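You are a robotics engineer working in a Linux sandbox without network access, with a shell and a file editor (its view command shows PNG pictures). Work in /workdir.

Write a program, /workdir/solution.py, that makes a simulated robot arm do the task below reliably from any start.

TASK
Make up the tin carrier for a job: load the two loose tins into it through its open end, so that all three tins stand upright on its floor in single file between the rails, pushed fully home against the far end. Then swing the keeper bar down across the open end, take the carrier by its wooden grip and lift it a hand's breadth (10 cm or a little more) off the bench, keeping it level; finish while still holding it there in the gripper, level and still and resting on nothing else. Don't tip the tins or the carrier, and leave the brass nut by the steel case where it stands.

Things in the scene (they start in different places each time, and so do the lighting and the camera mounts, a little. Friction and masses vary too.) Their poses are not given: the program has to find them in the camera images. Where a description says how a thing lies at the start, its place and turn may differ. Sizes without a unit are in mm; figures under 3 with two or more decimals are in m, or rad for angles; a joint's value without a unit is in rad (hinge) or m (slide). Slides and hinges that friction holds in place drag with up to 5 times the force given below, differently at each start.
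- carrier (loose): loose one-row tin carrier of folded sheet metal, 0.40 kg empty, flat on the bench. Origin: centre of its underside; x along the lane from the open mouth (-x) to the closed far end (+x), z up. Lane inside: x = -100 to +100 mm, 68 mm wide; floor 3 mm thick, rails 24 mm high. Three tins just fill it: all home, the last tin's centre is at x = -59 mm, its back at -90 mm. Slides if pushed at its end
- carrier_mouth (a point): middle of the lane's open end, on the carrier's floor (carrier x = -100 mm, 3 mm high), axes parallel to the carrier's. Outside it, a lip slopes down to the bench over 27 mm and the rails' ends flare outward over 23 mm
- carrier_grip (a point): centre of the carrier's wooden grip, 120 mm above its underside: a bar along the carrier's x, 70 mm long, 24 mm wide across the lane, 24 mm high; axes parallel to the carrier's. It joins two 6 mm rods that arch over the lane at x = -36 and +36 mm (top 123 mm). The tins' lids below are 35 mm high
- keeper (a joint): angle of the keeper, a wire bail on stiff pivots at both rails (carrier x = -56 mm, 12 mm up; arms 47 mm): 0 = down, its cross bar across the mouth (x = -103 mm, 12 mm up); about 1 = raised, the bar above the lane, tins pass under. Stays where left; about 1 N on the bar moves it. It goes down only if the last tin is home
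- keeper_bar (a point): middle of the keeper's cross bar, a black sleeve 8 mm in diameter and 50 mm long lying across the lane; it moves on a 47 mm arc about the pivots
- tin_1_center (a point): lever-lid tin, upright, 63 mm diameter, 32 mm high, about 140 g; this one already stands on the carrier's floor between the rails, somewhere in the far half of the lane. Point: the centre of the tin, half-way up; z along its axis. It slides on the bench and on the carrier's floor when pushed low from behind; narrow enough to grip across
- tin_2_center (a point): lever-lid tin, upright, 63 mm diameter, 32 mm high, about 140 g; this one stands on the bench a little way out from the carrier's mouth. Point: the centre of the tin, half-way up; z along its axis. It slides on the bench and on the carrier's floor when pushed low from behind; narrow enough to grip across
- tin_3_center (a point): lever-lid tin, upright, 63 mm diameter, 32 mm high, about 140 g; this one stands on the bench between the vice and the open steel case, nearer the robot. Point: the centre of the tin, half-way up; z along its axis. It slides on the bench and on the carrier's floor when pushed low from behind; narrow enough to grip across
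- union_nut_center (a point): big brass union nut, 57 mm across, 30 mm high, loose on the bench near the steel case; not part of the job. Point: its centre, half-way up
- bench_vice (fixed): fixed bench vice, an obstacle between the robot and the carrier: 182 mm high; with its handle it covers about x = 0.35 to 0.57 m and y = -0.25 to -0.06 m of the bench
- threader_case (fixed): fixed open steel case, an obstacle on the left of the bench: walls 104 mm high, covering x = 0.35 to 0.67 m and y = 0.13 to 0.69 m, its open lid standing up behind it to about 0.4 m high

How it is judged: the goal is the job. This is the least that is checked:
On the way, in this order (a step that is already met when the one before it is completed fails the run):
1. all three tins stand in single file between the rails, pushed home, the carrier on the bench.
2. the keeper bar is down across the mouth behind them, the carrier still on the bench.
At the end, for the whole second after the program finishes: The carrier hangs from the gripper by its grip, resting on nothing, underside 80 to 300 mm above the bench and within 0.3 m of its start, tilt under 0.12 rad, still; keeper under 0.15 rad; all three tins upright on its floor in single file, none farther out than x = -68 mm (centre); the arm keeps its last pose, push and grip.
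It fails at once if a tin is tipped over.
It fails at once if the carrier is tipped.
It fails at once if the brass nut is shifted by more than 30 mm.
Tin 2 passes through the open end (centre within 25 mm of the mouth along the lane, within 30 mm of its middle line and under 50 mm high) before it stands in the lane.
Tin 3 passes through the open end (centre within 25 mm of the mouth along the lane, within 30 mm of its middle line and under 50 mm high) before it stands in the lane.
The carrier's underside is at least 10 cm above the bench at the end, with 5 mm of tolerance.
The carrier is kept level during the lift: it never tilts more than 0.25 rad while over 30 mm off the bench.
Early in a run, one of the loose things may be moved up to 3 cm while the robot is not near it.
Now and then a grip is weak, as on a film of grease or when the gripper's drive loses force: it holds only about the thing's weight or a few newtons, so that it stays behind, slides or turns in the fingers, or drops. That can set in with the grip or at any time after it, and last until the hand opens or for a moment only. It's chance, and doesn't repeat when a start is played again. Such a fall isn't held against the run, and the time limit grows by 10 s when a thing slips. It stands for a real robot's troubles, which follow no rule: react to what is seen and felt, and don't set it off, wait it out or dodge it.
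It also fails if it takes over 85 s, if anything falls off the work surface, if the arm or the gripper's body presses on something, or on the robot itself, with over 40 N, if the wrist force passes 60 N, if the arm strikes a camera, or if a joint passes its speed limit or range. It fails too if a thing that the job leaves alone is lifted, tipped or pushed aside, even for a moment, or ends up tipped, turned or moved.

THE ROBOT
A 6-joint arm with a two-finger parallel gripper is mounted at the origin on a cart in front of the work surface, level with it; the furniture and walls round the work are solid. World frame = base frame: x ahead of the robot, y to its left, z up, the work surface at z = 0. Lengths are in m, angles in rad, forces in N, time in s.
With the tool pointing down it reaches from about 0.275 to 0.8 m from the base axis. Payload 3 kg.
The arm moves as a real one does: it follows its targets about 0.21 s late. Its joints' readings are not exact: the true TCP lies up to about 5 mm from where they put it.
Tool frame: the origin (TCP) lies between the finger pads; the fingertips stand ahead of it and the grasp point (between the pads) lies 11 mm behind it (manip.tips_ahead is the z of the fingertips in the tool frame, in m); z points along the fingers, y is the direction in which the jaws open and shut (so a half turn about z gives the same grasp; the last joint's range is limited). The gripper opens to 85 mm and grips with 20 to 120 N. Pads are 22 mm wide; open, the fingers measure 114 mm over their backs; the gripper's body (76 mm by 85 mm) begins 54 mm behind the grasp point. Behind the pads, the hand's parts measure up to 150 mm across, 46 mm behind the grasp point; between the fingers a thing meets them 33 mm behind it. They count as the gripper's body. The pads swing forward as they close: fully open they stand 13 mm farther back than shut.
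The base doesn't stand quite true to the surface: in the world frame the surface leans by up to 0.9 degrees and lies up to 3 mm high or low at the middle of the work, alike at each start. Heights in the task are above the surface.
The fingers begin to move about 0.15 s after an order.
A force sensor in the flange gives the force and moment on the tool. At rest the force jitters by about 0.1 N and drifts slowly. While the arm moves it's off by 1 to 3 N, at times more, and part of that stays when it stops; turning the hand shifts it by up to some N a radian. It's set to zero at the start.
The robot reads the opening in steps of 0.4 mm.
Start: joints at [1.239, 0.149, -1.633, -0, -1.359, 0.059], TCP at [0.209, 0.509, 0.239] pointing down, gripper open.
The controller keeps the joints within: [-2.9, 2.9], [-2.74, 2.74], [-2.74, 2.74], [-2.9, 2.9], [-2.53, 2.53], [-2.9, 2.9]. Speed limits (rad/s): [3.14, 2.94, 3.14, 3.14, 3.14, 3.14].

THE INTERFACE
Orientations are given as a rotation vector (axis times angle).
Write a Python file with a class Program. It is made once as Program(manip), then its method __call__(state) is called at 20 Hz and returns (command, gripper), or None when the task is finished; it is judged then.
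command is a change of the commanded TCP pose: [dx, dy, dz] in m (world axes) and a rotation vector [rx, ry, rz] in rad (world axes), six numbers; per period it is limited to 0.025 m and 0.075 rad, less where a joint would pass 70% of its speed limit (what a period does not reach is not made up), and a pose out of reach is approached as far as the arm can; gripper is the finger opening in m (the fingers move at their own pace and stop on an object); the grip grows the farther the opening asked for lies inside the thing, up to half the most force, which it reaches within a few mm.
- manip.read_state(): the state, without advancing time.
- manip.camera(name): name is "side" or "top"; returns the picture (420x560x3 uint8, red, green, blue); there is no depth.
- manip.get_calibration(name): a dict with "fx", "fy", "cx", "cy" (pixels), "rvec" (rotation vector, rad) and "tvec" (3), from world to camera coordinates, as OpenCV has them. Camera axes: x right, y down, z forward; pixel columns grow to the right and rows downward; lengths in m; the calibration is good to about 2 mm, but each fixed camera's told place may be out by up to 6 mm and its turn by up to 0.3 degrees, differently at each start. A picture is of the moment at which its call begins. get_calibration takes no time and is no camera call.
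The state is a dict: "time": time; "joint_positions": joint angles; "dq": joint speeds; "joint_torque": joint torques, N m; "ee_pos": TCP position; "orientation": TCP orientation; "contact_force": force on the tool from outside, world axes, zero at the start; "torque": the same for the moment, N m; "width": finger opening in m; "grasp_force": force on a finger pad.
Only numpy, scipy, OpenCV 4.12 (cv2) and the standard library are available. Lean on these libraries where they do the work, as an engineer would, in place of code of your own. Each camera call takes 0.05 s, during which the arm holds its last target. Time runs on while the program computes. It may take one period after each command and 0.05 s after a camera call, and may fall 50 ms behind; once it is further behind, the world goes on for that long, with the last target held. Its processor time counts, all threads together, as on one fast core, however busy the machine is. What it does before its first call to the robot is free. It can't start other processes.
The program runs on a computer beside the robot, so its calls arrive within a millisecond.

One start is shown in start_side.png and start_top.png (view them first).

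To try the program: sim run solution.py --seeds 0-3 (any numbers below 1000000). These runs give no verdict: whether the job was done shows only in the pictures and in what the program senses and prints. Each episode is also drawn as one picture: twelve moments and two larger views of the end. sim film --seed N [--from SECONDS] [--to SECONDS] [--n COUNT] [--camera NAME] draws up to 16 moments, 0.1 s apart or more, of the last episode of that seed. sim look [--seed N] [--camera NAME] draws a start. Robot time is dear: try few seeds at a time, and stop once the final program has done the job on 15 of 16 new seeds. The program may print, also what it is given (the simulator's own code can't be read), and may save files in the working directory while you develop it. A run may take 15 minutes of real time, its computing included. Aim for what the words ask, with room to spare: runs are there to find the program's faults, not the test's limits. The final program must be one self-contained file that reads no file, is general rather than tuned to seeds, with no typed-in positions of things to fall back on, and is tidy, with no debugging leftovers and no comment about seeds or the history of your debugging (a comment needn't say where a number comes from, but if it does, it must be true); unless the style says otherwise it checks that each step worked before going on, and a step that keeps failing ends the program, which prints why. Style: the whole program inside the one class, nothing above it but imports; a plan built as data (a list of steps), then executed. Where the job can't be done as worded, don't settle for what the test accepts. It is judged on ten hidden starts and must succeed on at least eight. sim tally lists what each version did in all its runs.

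View /workdir/start_side.png

View /workdir/start_top.png

```bash
cd /workdir; ls -la; sim --help; nproc; python3 -c "import cv2,scipy,numpy;print(cv2.__version__,scipy.__version__,numpy.__version__)"
```

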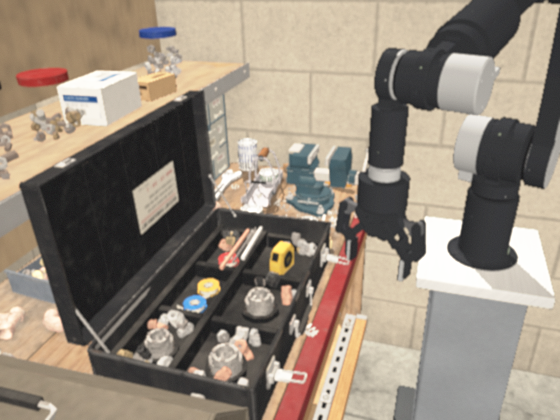

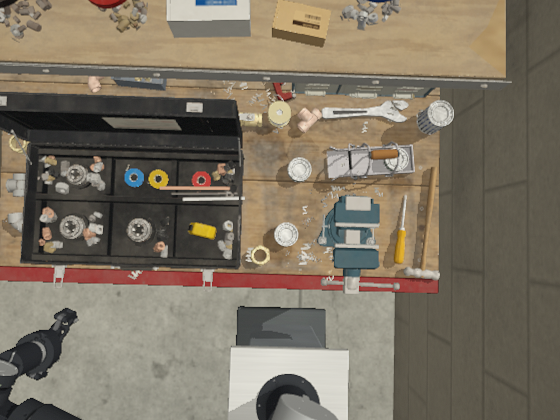

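```text
total 660
drwxr-xr-x  3 agent agent   4096 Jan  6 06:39 .
drwxr-xr-x 23 root  root    4096 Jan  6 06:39 ..
drwxr-xr-x  2 agent agent   4096 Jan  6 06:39 pics
-rw-r--r--  1 agent agent 343889 Jan  1  1970 start_side.png
-rw-r--r--  1 agent agent 318575 Jan  1  1970 start_top.png
usage: sim [-h] {run,look,film,tally} ...

positional arguments:
  {run,look,film,tally}

options:
  -h, --help            show this help message and exit
4
4.12.0 1.16.1 2.3.5
```

```bash
cd /workdir; ls pics; sim run --help; sim look --help; sim film --help; python3 -c "
import cv2
a=cv2.imread('start_top.png');print(a.shape)
cv2.imwrite('t.png',cv2.resize(a[80:300,230:460],None,fx=5,fy=5,interpolation=cv2.INTER_CUBIC))
a=cv2.imread('start_side.png')
cv2.imwrite('s.png',cv2.resize(a[110:270,190:390],None,fx=5,fy=5,interpolation=cv2.INTER_CUBIC))"
```

View /workdir/t.png

View /workdir/s.png

```text
usage: sim run [-h] [--seeds SEEDS] [--film] program

positional arguments:
  program

options:
  -h, --help     show this help message and exit
  --seeds SEEDS
  --film
usage: sim look [-h] [--seed SEED] [--camera CAMERA]

options:
  -h, --help       show this help message and exit
  --seed SEED
  --camera CAMERA
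usage: sim film [-h] [--seed SEED] [--from START] [--to STOP] [--n N]
                [--camera CAMERA]

options:
  -h, --help       show this help message and exit
  --seed SEED
  --from START
  --to STOP
  --n N
  --camera CAMERA
(420, 560, 3)
```

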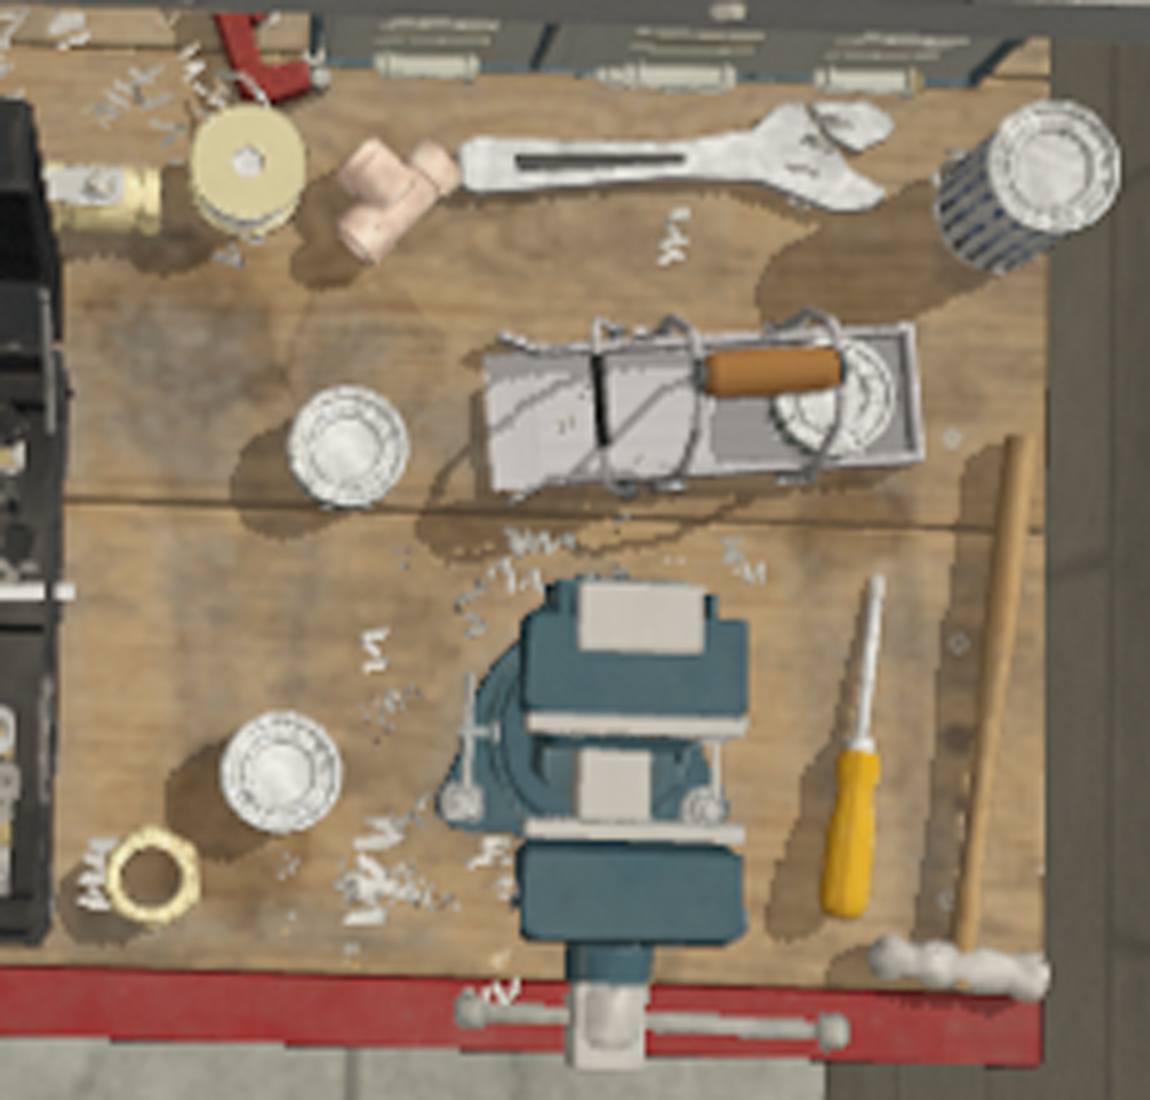

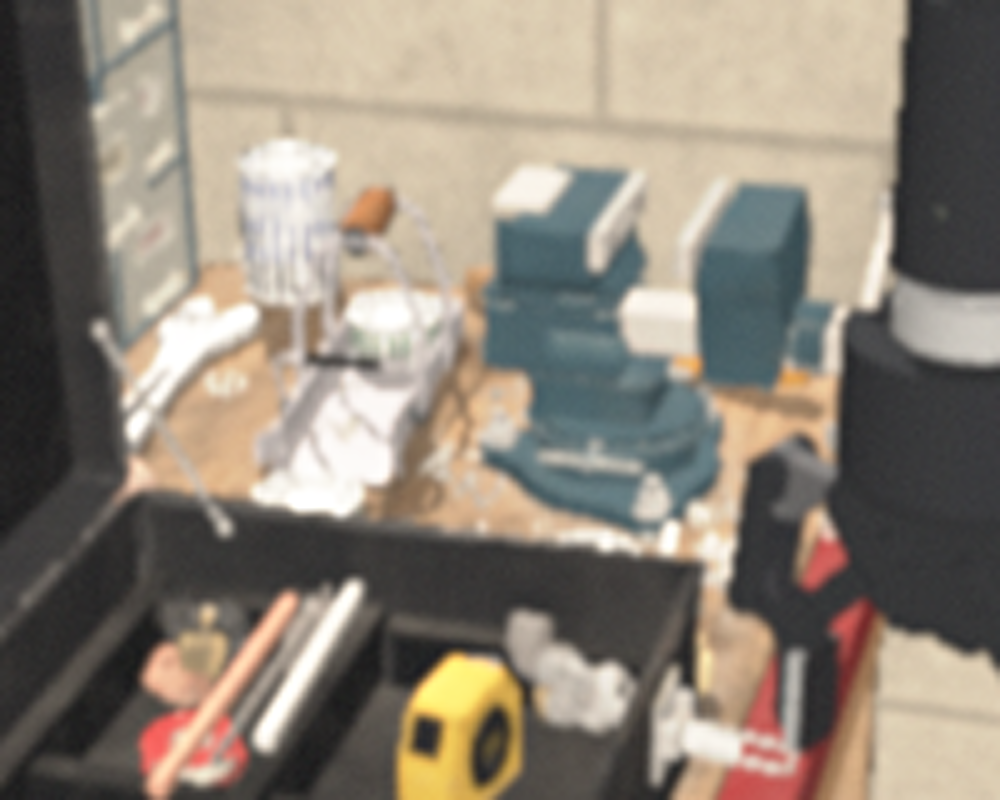

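```bash
cd /workdir; mkdir -p data; cat > grab.py <<'E'
import numpy as np, cv2, pickle, time, os
class Program:
    def __init__(s, m):
        s.m=m
    def __call__(s, st):
        m=s.m
        d={'st':st,'tips':m.tips_ahead}
        for n in ('top','side'):
            d[n]=[m.camera(n) for _ in range(3)]; d['c'+n]=m.get_calibration(n)
        print(st, d['ctop'], d['cside'], m.tips_ahead, [a for a in dir(m) if a[0]!='_'])
        pickle.dump(d,open('/workdir/data/g%d.pkl'%time.time_ns(),'wb'))
        return None
E
time sim run grab.py --seeds 0-7; ls data pics
```

```text
seed 0: ran (1.6 s)
  peaks (forces smoothed over 0.04 s; joint_speed as a share of its limit): {'wrist_N': 0.02, 'joint_speed': 0.0}
  printed:
    {'time': 0.0, 'joint_positions': array([ 1.23889709e+00,  1.49601211e-01, -1.63353323e+00,  8.17303917e-05,
           -1.35950478e+00,  5.88825502e-02]), 'dq': array([ 0.0015545 , -0.00102434, -0.0030235 , -0.00073292, -0.00189127,
            0.00044324]), 'joint_torque': array([-8.24340954e-02, -3.44693917e+01,  2.54513434e+01, -7.06929443e-01,
            2.43953580e-02,  8.22294538e-03]), 'ee_pos': array([0.209395  , 0.50832474, 0.23875793]), 'orientation': array([ 2.61000656e+00,  1.74753964e+00, -1.38541565e-03]), 'contact_force': array([0., 0., 0.]), 'torque': array([-5.33019783e-05, -7.49975864e-04,  4.53668200e-04]), 'grasp_force': 0.0, 'width': 0.08523800000000001} {'fx': 520.3779887265896, 'fy': 520.3779887265896, 'cx': 274.2334441376828, 'cy': 206.16292721574393, 'rvec': array([ 2.20153272, -2.19515025,  0.06574064]), 'tvec': array([0.07430495, 0.54311   , 1.38257204])} {'fx': 502.01616524177484, 'fy': 502.01616524177484, 'cx': 278.3750414882491, 'cy': 209.0149681438275, 'rvec': array([ 0.39286777, -2.51478479,  1.5358369 ]), 'tvec': array([0.50927951, 0.13346539, 1.27206542])} 0.008 ['MotionError', 'camera', 'get_calibration', 'read_state', 'tips_ahead']
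seed 1: ran (1.6 s)
  peaks (forces smoothed over 0.04 s; joint_speed as a share of its limit): {'wrist_N': 0.02, 'joint_speed': 0.0}
  printed:
    {'time': 0.0, 'joint_positions': array([ 1.23890520e+00,  1.49608636e-01, -1.63354453e+00,  7.36652489e-05,
           -1.35950249e+00,  5.89039817e-02]), 'dq': array([-0.00016101,  0.00018498, -0.00265761,  0.00019631,  0.00288247,
            0.00260782]), 'joint_torque': array([-7.79825403e-02, -3.44963102e+01,  2.54615034e+01, -7.03880889e-01,
            4.70794919e-02,  1.91280378e-02]), 'ee_pos': array([0.20939181, 0.50832163, 0.23874868]), 'orientation': array([ 2.61000324e+00,  1.74751543e+00, -1.39847843e-03]), 'contact_force': array([0., 0., 0.]), 'torque': array([0.00869265, 0.00579476, 0.00327548]), 'grasp_force': 0.0, 'width': 0.08523800000000001} {'fx': 520.3779887265896, 'fy': 520.3779887265896, 'cx': 274.2334441376828, 'cy': 206.16292721574393, 'rvec': array([ 2.19203352, -2.23431586,  0.04447341]), 'tvec': array([0.0675776 , 0.50716616, 1.39133832])} {'fx': 502.01616524177484, 'fy': 502.01616524177484, 'cx': 278.3750414882491, 'cy': 209.0149681438275, 'rvec': array([ 0.37973939, -2.54425861,  1.52225996]), 'tvec': array([0.50501742, 0.12819768, 1.29400992])} 0.008 ['MotionError', 'camera', 'get_calibration', 'read_state', 'tips_ahead']
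seed 2: ran (1.6 s)
  peaks (forces smoothed over 0.04 s; joint_speed as a share of its limit): {'wrist_N': 0.02, 'joint_speed': 0.0}
  printed:
    {'time': 0.0, 'joint_positions': array([ 1.23891610e+00,  1.49608914e-01, -1.63353932e+00,  8.09748123e-05,
           -1.35951130e+00,  5.89104821e-02]), 'dq': array([-0.00047037, -0.00136389,  0.00103837,  0.00119462,  0.00168042,
           -0.00138089]), 'joint_torque': array([-8.23603507e-02, -3.45144051e+01,  2.54505412e+01, -7.07338674e-01,
            2.62580297e-02, -1.47752010e-02]), 'ee_pos': array([0.20938396, 0.50832402, 0.23875074]), 'orientation': array([ 2.61000350e+00,  1.74752103e+00, -1.41011121e-03]), 'contact_force': array([0., 0., 0.]), 'torque': array([-0.00013344,  0.00126285,  0.00095231]), 'grasp_force': 0.0, 'width': 0.08523800000000001} {'fx': 520.3779887265896, 'fy': 520.3779887265896, 'cx': 274.2334441376828, 'cy': 206.16292721574393, 'rvec': array([ 2.1645587 , -2.22915167,  0.05762507]), 'tvec': array([0.07909915, 0.52493445, 1.40868373])} {'fx': 502.01616524177484, 'fy': 502.01616524177484, 'cx': 278.3750414882491, 'cy': 209.0149681438275, 'rvec': array([ 0.38951801, -2.52075708,  1.51107384]), 'tvec': array([0.54124374, 0.12957268, 1.27234381])} 0.008 ['MotionError', 'camera', 'get_calibration', 'read_state', 'tips_ahead']
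seed 3: ran (1.6 s)
  peaks (forces smoothed over 0.04 s; joint_speed as a share of its limit): {'wrist_N': 0.02, 'joint_speed': 0.0}
  printed:
    {'time': 0.0, 'joint_positions': array([ 1.23890824e+00,  1.49607456e-01, -1.63354741e+00,  8.00540214e-05,
           -1.35949158e+00,  5.88997124e-02]), 'dq': array([-0.00087892,  0.00098716, -0.0002677 ,  0.00168845, -0.00031284,
           -0.00079831]), 'joint_torque': array([-9.95415418e-02, -3.45448064e+01,  2.54459165e+01, -6.84308360e-01,
            3.59449382e-02, -2.93206218e-03]), 'ee_pos': array([0.20938914, 0.50832495, 0.23874759]), 'orientation': array([ 2.61000678e+00,  1.74752909e+00, -1.39289442e-03]), 'contact_force': array([0., 0., 0.]), 'torque': array([-0.00684324,  0.00107184,  0.00521677]), 'grasp_force': 0.0, 'width': 0.08523800000000001} {'fx': 520.3779887265896, 'fy': 520.3779887265896, 'cx': 274.2334441376828, 'cy': 206.16292721574393, 'rvec': array([ 2.1911115 , -2.21860188,  0.04297707]), 'tvec': array([0.0691271 , 0.52097078, 1.41043152])} {'fx': 502.01616524177484, 'fy': 502.01616524177484, 'cx': 278.3750414882491, 'cy': 209.0149681438275, 'rvec': array([ 0.47259776, -2.52860789,  1.5223157 ]), 'tvec': array([0.51957308, 0.14990135, 1.27215991])} 0.008 ['MotionError', 'camera', 'get_calibration', 'read_state', 'tips_ahead']
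seed 4: ran (1.6 s)
  peaks (forces smoothed over 0.04 s; joint_speed as a share of its limit): {'wrist_N': 0.02, 'joint_speed': 0.0}
  printed:
    {'time': 0.0, 'joint_positions': array([ 1.23890711e+00,  1.49608977e-01, -1.63354161e+00,  8.65508973e-05,
           -1.35950080e+00,  5.88991601e-02]), 'dq': array([ 4.28410469e-05,  3.35112898e-04, -1.24481477e-03, -8.07782909e-04,
           -9.67759232e-04,  1.03334763e-03]), 'joint_torque': array([-8.59403463e-02, -3.45303326e+01,  2.54458246e+01, -6.99198077e-01,
            7.89964759e-03, -1.12215826e-02]), 'ee_pos': array([0.20938766, 0.50832481, 0.2387493 ]), 'orientation': array([ 2.61001021e+00,  1.74752770e+00, -1.40509570e-03]), 'contact_force': array([0., 0., 0.]), 'torque': array([ 0.00121394, -0.00227047,  0.01062467]), 'grasp_force': 0.0, 'width': 0.08523800000000001} {'fx': 520.3779887265896, 'fy': 520.3779887265896, 'cx': 274.2334441376828, 'cy': 206.16292721574393, 'rvec': array([ 2.16401259, -2.2356313 ,  0.07522768]), 'tvec': array([0.07124185, 0.5453105 , 1.37382701])} {'fx': 502.01616524177484, 'fy': 502.01616524177484, 'cx': 278.3750414882491, 'cy': 209.0149681438275, 'rvec': array([ 0.45751699, -2.52074652,  1.54287693]), 'tvec': array([0.5194696 , 0.17090375, 1.28344387])} 0.008 ['MotionError', 'camera', 'get_calibration', 'read_state', 'tips_ahead']
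seed 5: ran (1.6 s)
  peaks (forces smoothed over 0.04 s; joint_speed as a share of its limit): {'wrist_N': 0.02, 'joint_speed': 0.0}
  printed:
    {'time': 0.0, 'joint_positions': array([ 1.23890885e+00,  1.49600386e-01, -1.63354372e+00,  6.76978681e-05,
           -1.35949926e+00,  5.88889792e-02]), 'dq': array([ 0.00098807,  0.00236582, -0.00174864, -0.00191462,  0.00094182,
            0.00040423]), 'joint_torque': array([-8.39098386e-02, -3.45679560e+01,  2.54252635e+01, -6.89736579e-01,
            2.39005750e-03,  9.56878976e-03]), 'ee_pos': array([0.20939224, 0.50832348, 0.2387539 ]), 'orientation': array([ 2.60998816e+00,  1.74754297e+00, -1.37756202e-03]), 'contact_force': array([0., 0., 0.]), 'torque': array([-0.01022508, -0.00359627, -0.00087234]), 'grasp_force': 0.0, 'width': 0.08523800000000001} {'fx': 520.3779887265896, 'fy': 520.3779887265896, 'cx': 274.2334441376828, 'cy': 206.16292721574393, 'rvec': array([ 2.17329639, -2.21629935,  0.07683904]), 'tvec': array([0.07041974, 0.53090169, 1.4018028 ])} {'fx': 502.01616524177484, 'fy': 502.01616524177484, 'cx': 278.3750414882491, 'cy': 209.0149681438275, 'rvec': array([ 0.37029918, -2.53990219,  1.5100349 ]), 'tvec': array([0.52265057, 0.11157959, 1.27266052])} 0.008 ['MotionError', 'camera', 'get_calibration', 'read_state', 'tips_ahead']
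seed 6: ran (1.6 s)
  peaks (forces smoothed over 0.04 s; joint_speed as a share of its limit): {'wrist_N': 0.02, 'joint_speed': 0.0}
  printed:
    {'time': 0.0, 'joint_positions': array([ 1.23889637e+00,  1.49599055e-01, -1.63354401e+00,  7.65779814e-05,
           -1.35951399e+00,  5.89090836e-02]), 'dq': array([-0.00102713,  0.00188652, -0.00035643, -0.00100366, -0.00061752,
            0.00121842]), 'joint_torque': array([-9.23236387e-02, -3.45324992e+01,  2.54491830e+01, -6.79960826e-01,
            4.59040124e-02,  9.19102834e-03]), 'ee_pos': array([0.2093945 , 0.50831727, 0.23875406]), 'orientation': array([ 2.61001713e+00,  1.74749724e+00, -1.40293937e-03]), 'contact_force': array([0., 0., 0.]), 'torque': array([ 0.00126471, -0.00684279,  0.00471835]), 'grasp_force': 0.0, 'width': 0.08523800000000001} {'fx': 520.3779887265896, 'fy': 520.3779887265896, 'cx': 274.2334441376828, 'cy': 206.16292721574393, 'rvec': array([ 2.22441009, -2.17175582,  0.05447282]), 'tvec': array([0.04065304, 0.52268703, 1.40868244])} {'fx': 502.01616524177484, 'fy': 502.01616524177484, 'cx': 278.3750414882491, 'cy': 209.0149681438275, 'rvec': array([ 0.42620936, -2.53695479,  1.50201917]), 'tvec': array([0.51878774, 0.1292837 , 1.27806203])} 0.008 ['MotionError', 'camera', 'get_calibration', 'read_state', 'tips_ahead']
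seed 7: ran (1.6 s)
  peaks (forces smoothed over 0.04 s; joint_speed as a share of its limit): {'wrist_N': 0.02, 'joint_speed': 0.0}
  printed:
    {'time': 0.0, 'joint_positions': array([ 1.23889933e+00,  1.49609254e-01, -1.63354574e+00,  6.45863128e-05,
           -1.35950073e+00,  5.88916031e-02]), 'dq': array([-0.00067528, -0.00015862, -0.00040812,  0.00052297,  0.00223427,
           -0.00099074]), 'joint_torque': array([-8.64733765e-02, -3.45093548e+01,  2.54325445e+01, -6.60383841e-01,
            1.05287146e-02, -2.85361950e-02]), 'ee_pos': array([0.20939743, 0.50831961, 0.2387482 ]), 'orientation': array([ 2.60998998e+00,  1.74752247e+00, -1.39014063e-03]), 'contact_force': array([0., 0., 0.]), 'torque': array([ 0.00806371, -0.00281067, -0.00744526]), 'grasp_force': 0.0, 'width': 0.08523800000000001} {'fx': 520.3779887265896, 'fy': 520.3779887265896, 'cx': 274.2334441376828, 'cy': 206.16292721574393, 'rvec': array([ 2.20329008, -2.23683771,  0.07474975]), 'tvec': array([0.04564512, 0.51753409, 1.38598872])} {'fx': 502.01616524177484, 'fy': 502.01616524177484, 'cx': 278.3750414882491, 'cy': 209.0149681438275, 'rvec': array([ 0.4534685 , -2.51424236,  1.54594799]), 'tvec': array([0.51056429, 0.15892589, 1.24805574])} 0.008 ['MotionError', 'camera', 'get_calibration', 'read_state', 'tips_ahead']
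8 run
data:
g1799217623948733081.pkl
g1799217624031267081.pkl
g1799217624043547241.pkl
g1799217624731173696.pkl
g1799217638695740875.pkl
g1799217638829248275.pkl
g1799217639140681915.pkl
g1799217640908397407.pkl

pics:

real	0m32.375s
user	0m0.041s
sys	0m0.008s
```

```bash
cd /workdir; cat > v.py <<'E'
import numpy as np, cv2, pickle, glob
T=[];S=[]
def ortho(img,c,z,x0=.33,x1=.85,y0=-.40,y1=.18,r=.001):
    X,Y=np.meshgrid(np.arange(x1,x0,-r),np.arange(y1,y0,-r),indexing='ij')
    P=np.stack([X,Y,X*0+z],-1)@cv2.Rodrigues(c['rvec'])[0].T+c['tvec']
    u=(P[...,0]/P[...,2]*c['fx']+c['cx']).astype('f4');v=(P[...,1]/P[...,2]*c['fy']+c['cy']).astype('f4')
    return cv2.remap(img,u,v,cv2.INTER_CUBIC)
if __name__=='__main__':
  for f in sorted(glob.glob('data/g*.pkl')):
    d=pickle.load(open(f,'rb'))
    for n in('ctop','cside'):
        c=d[n];print(-cv2.Rodrigues(c['rvec'])[0].T@c['tvec'],end=' ')
    print(np.std(d['top'][0].astype(float)-d['top'][1]))
    T.append(ortho(d['top'][0][...,::-1].copy(),d['ctop'],.03)[:520,:580]);S.append(cv2.resize(d['side'][0][110:270,190:390,::-1],None,fx=2.5,fy=2.5,interpolation=cv2.INTER_CUBIC))
  cv2.imwrite('t.png',np.vstack([np.hstack(T[:3]),np.hstack(T[3:6]),np.hstack(T[6:]+[T[0]*0])]))
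  cv2.imwrite('s.png',np.vstack([np.hstack(S[:4]),np.hstack(S[4:])]))
E
python3 v.py
```

View /workdir/t.png

View /workdir/s.png

```text
[0.4709759  0.06742352 1.42798528] [0.14881264 1.17249777 0.716883  ] 0.9321172270183752
[0.46933955 0.07523393 1.40416053] [0.16682003 1.18005518 0.7249688 ] 0.9439983219637975
[0.45575012 0.06787981 1.43313882] [0.17187556 1.17497359 0.72006144] 0.9471630386105707
[0.46958466 0.08595076 1.40858009] [0.14912677 1.17492719 0.7018806 ] 0.892337758766945
[0.44607658 0.07378233 1.43088731] [0.17770819 1.169778   0.71085698] 1.0013952561942754
[0.47151332 0.07342061 1.40075844] [0.15583996 1.18132902 0.72557603] 0.9548244809685489
[0.45386111 0.05506418 1.43185846] [0.15209077 1.17000943 0.7261156 ] 0.9956457052766557
[0.47064367 0.08414006 1.40082288] [0.15089919 1.15587786 0.69624152] 1.0381194914517755
```

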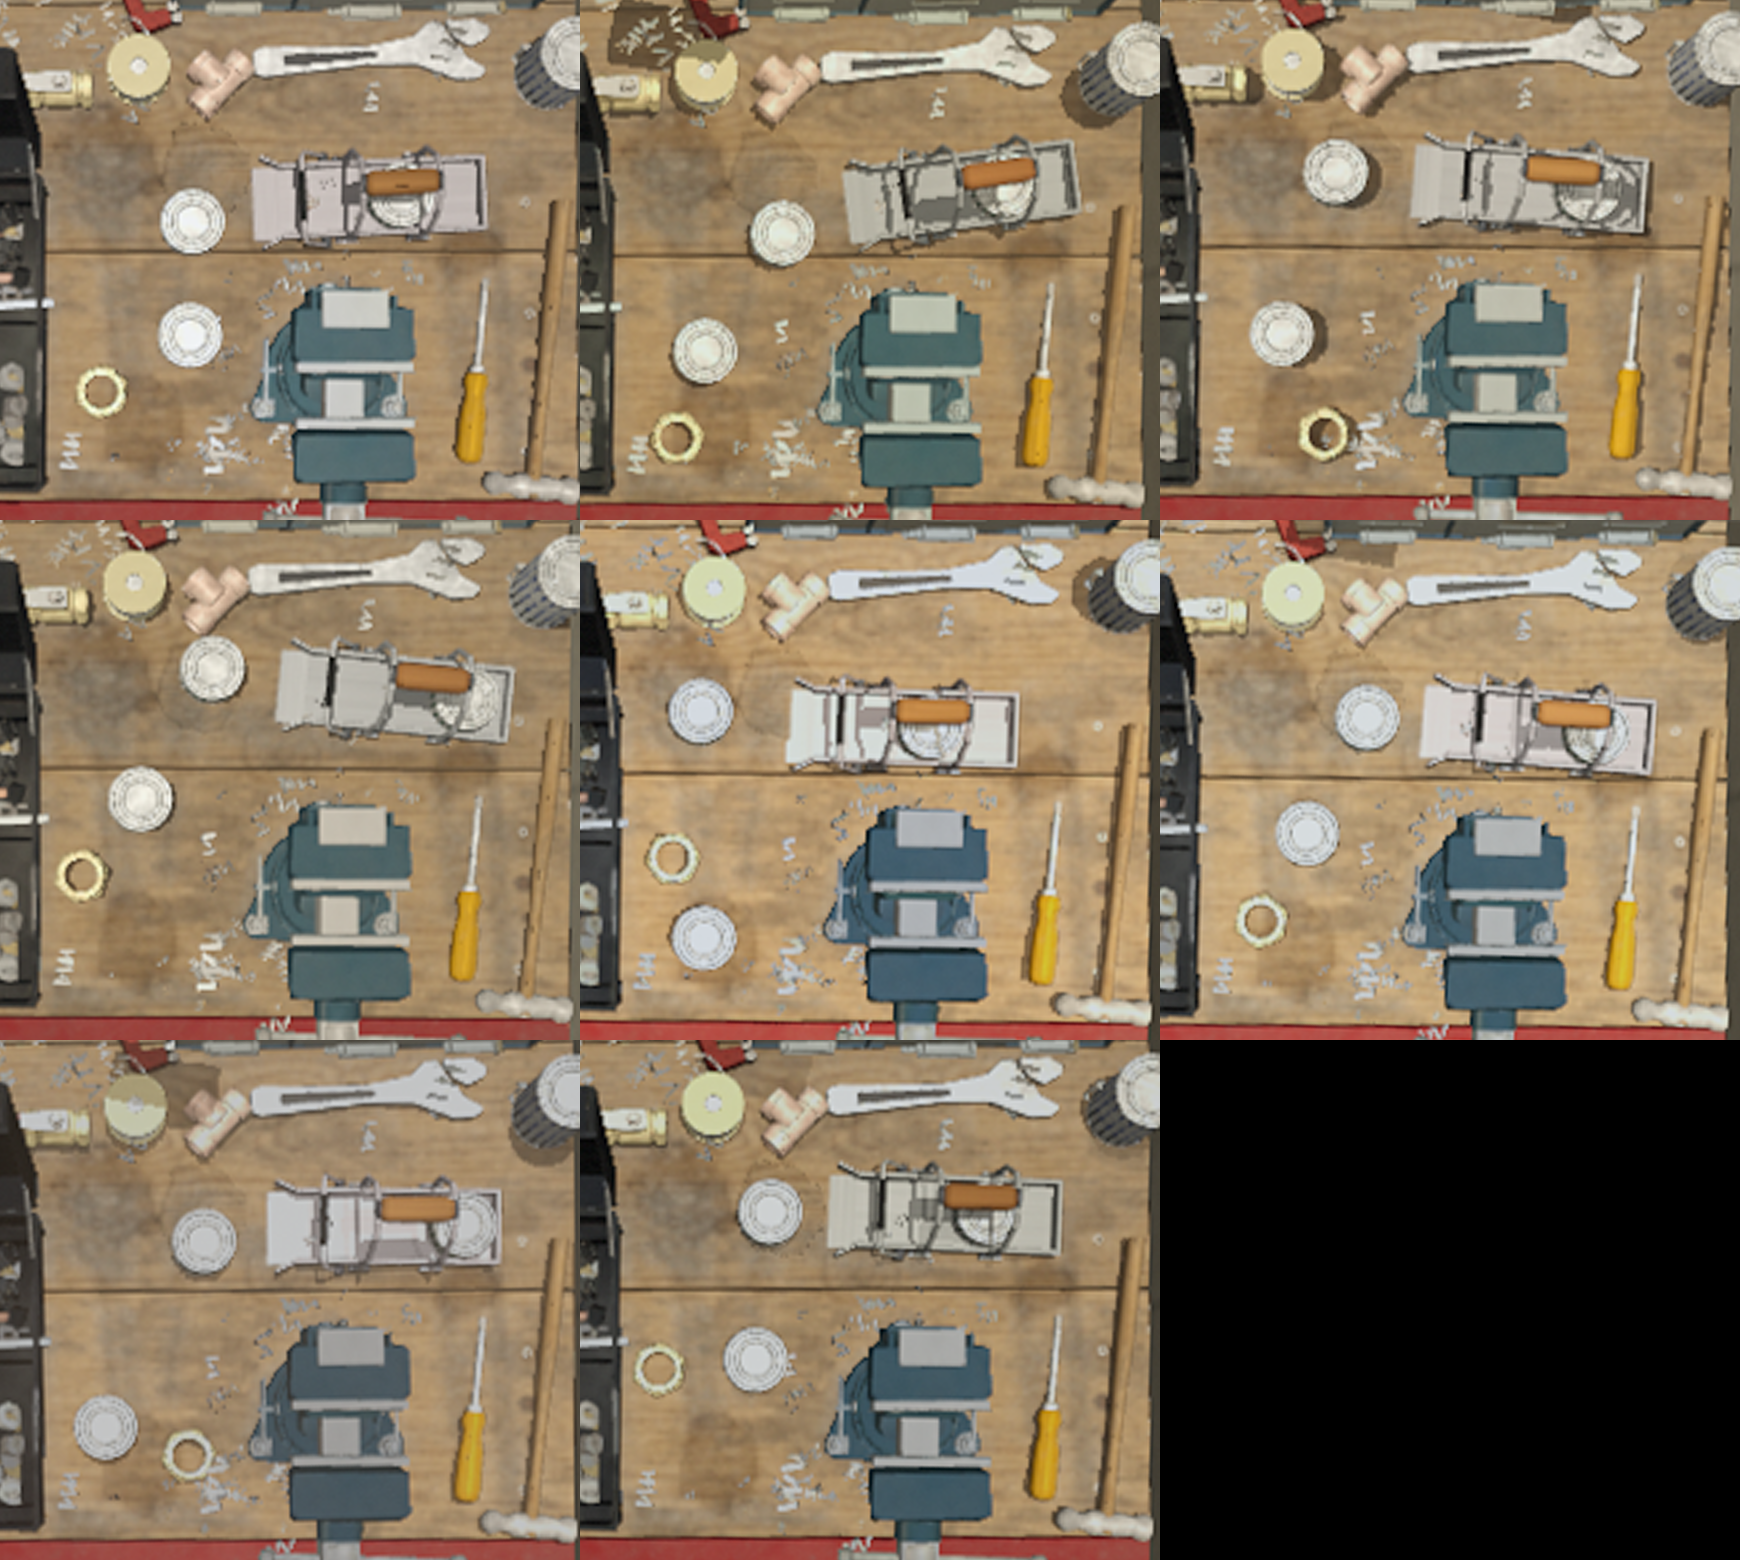

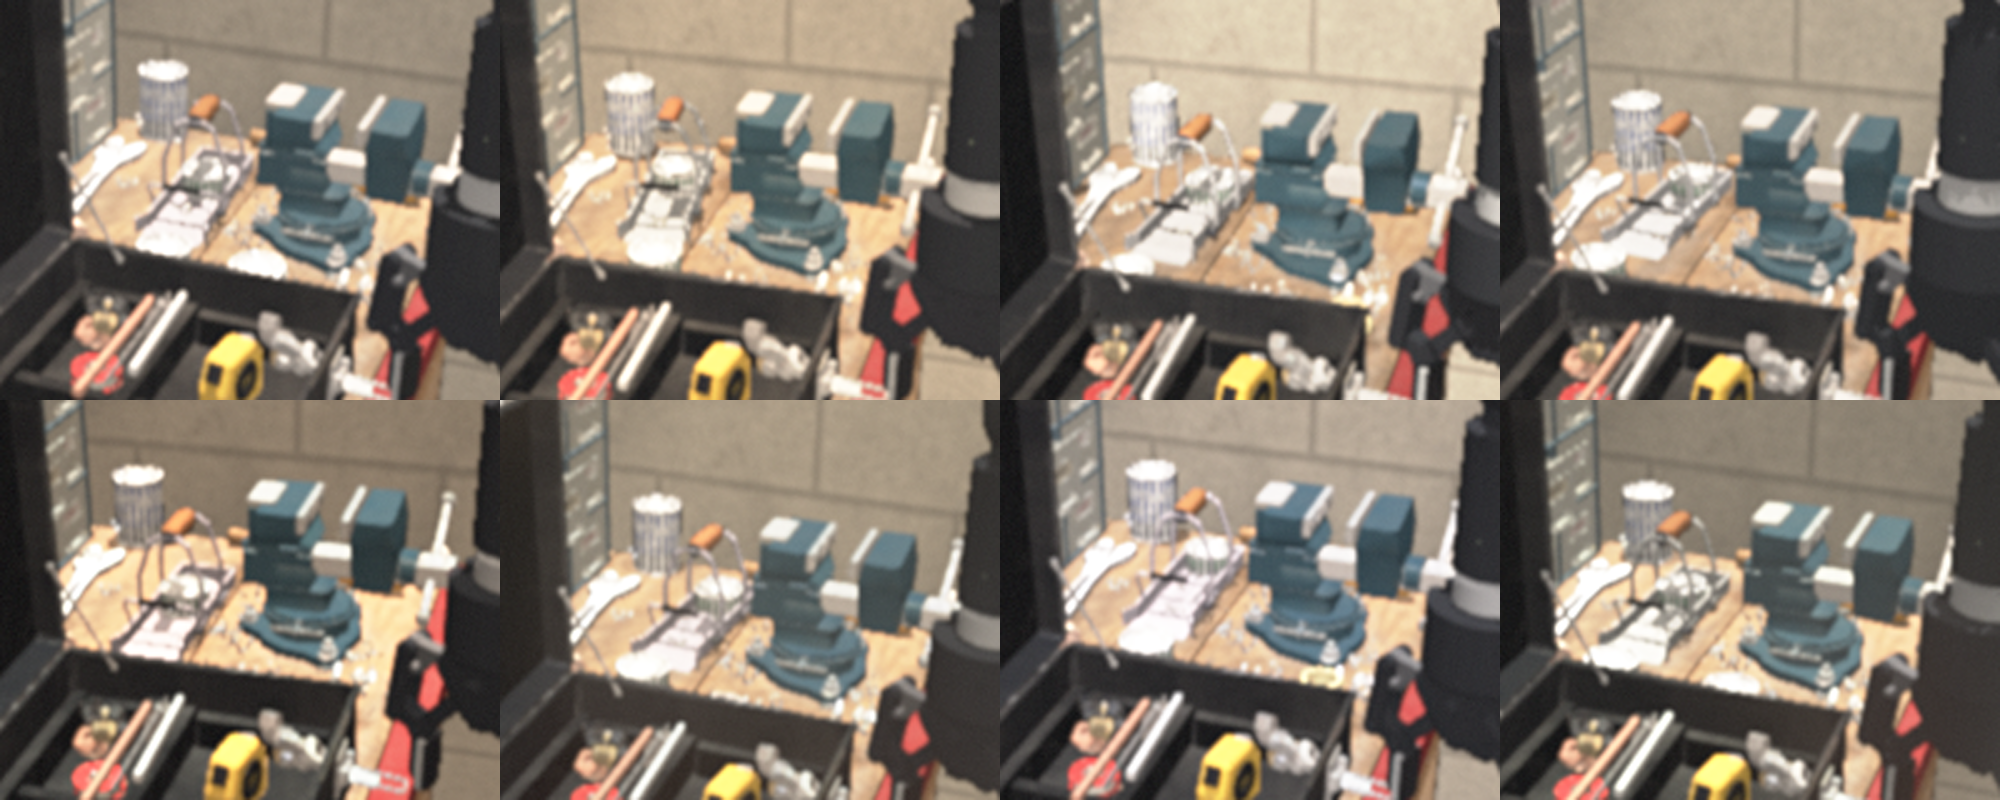

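```bash
cd /workdir; cat > ex.py <<'E'
import numpy as np, cv2, pickle
from scipy.spatial.transform import Rotation as R
def ori(yaw,tilt=0): return R.from_euler('z',yaw)*R.from_euler('y',-tilt)*R.from_euler('x',np.pi)
class Program:
    def __init__(s, m):
        s.m=m; s.g=s.run(); s.log=[]; s.im={}; s.w=.085
    def __call__(s, st):
        s.st=st
        if not s.log: s.p=st['ee_pos'].copy(); s.r=R.from_rotvec(st['orientation'])
        s.log.append(dict(st,cp=s.p.copy(),w=s.w))
        try: p,r=next(s.g)
        except StopIteration:
            pickle.dump((s.log,s.im,{n:s.m.get_calibration(n) for n in('top','side')}),open('/workdir/data/ex.pkl','wb')); return None
        c=np.r_[p-s.p,(r*s.r.inv()).as_rotvec()]; s.p=p; s.r=r
        return c,s.w
    def mv(s,p,r,T):
        p0,r0=s.p,s.r; dv=(r*r0.inv()).as_rotvec(); n=int(T*20)
        for i in range(1,n+1):
            u=i/n;u=u*u*(3-2*u)
            yield p0+(np.array(p)-p0)*u,R.from_rotvec(dv*u)*r0
    def wait(s,T):
        for i in range(int(T*20)): yield s.p,s.r
    def snap(s,k):
        yield from s.wait(.7)
        s.im[k]=(s.m.camera('top'),s.m.camera('side'),s.st); print(k,s.st['time'],s.st['ee_pos']-s.p,s.st['joint_positions'].round(3),s.st['contact_force'].round(2))
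    def touch(s,v):
        yield from s.wait(.5)
        f0=s.st['contact_force'][2]
        while s.st['contact_force'][2]-f0<4 and s.p[2]>-.02: yield s.p-[0,0,v/20],s.r
        print('touch',s.st['time'],s.st['ee_pos'],s.p,s.st['width'])
        yield from s.wait(.5)
        print(s.st['contact_force'],s.st['ee_pos'])
    def run(s):
        r=ori(np.pi/2)
        yield from s.mv([.36,.2,.22],r,1.4); yield from s.snap('look')
        s.w=0
        yield from s.mv([.58,.075,.2],r,1.2); yield from s.snap('a')
        yield from s.mv([.58,.075,.03],r,1.0)
        yield from s.touch(.01)
        yield from s.mv([.58,.075,.03],r,.5)
        s.w=.063; yield from s.wait(.7)
        yield from s.touch(.015)
        yield from s.snap('b')
        yield from s.mv([.58,.075,.2],r,1.0); s.w=.02
        yield from s.mv([.64,-.08,.2],r,1.0);yield from s.snap('c')
        yield from s.mv([.64,-.08,.2],ori(np.pi/2,-.35),1.0);yield from s.snap('d')
        yield from s.mv([.5,.1,.2],r,1.0);yield from s.snap('e')
        yield from s.mv([.45,0,.25],ori(0,.7),1.8);yield from s.snap('f')
        s.w=.085;yield from s.snap('g')
E
sim run ex.py --seeds 0
python3 - <<'E'
import pickle,glob,numpy as np,cv2
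from v import ortho
T=[]
for f in sorted(glob.glob('data/g*.pkl'))[1:6:2]:
    d=pickle.load(open(f,'rb'))
    o=ortho(d['top'][0][...,::-1].astype('f4'),d['ctop'],.024,.58,.74,-.36,.08,.0005)
    s=(o[...,2]-o[...,0])/(o.sum(-1)+10)
    T.append(np.hstack([o,np.repeat((s*800+40)[...,None],3,-1)]))
cv2.imwrite('t.png',np.vstack(T).clip(0,255).astype('u1'))
log,im,cal=pickle.load(open('data/ex.pkl','rb'))
I=[np.vstack(v[:2])[...,::-1] for v in im.values()]
cv2.imwrite('s.png',np.vstack([np.hstack(I[:4]),np.hstack(I[4:8])]))
E
```

View /workdir/t.png

View /workdir/s.png

```text
seed 0: ran (25.25 s)
  peaks (forces smoothed over 0.04 s; joint_speed as a share of its limit): {'wrist_N': 41.85, 'joint_speed': 0.42}
  printed:
    look 2.1 [0.00014523 0.00025002 0.00067205] [ 0.586 -0.212 -2.023  0.    -1.33  -0.985] [-4.28  0.81 -0.68]
    a 4.1 [-2.25271009e-05  5.90505824e-04  5.97083036e-04] [ 0.184  0.263 -1.58   0.002 -1.298 -1.387] [-5.16  0.18 -0.38]
    touch 8.4 [0.58011374 0.07528192 0.00569043] [0.58  0.075 0.003] 0.0
    [-10.53824878  -0.25667063  20.15786711] [0.58014931 0.07527775 0.00562443]
    touch 12.85 [5.80207177e-01 7.49599915e-02 1.16588455e-04] [ 0.58     0.075   -0.00375] 0.06295100000000001
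    [-8.75638217  0.9407171  41.83402746] [ 5.80191385e-01  7.49503448e-02 -1.57947752e-04]
    b 14.05 [ 1.93157231e-04 -4.84552813e-05  3.59232842e-03] [ 0.184  0.501 -1.714  0.    -0.926 -1.388] [-9.    1.08 41.94]
    c 16.85 [5.90815605e-05 2.62018882e-04 6.60901242e-04] [-0.074  0.419 -1.384  0.    -1.339 -1.645] [-4.65  0.88 -0.49]
    d 18.65 [0.00016412 0.00014142 0.0010135 ] [ 0.087  0.419 -1.456 -0.36  -1.314 -1.383] [-4.45 -1.5  -4.03]
    e 20.45 [2.26816653e-04 1.77126424e-05 4.04916053e-04] [ 2.600e-01  7.200e-02 -1.797e+00  1.000e-03 -1.273e+00 -1.310e+00] [-4.14 -0.23 -0.32]
    f 23.05 [8.59620734e-05 3.14508641e-04 4.60539135e-04] [ 0.129 -0.728 -2.464 -0.126 -0.713  0.195] [ 6.81 -8.5   6.99]
    g 23.85 [9.63226195e-05 2.39721088e-04 4.57595677e-04] [ 0.129 -0.728 -2.464 -0.127 -0.713  0.196] [ 6.95 -8.45  6.72]
seed 0 drawn, picture: /workdir/pics/film_9_0.png
1 run
```

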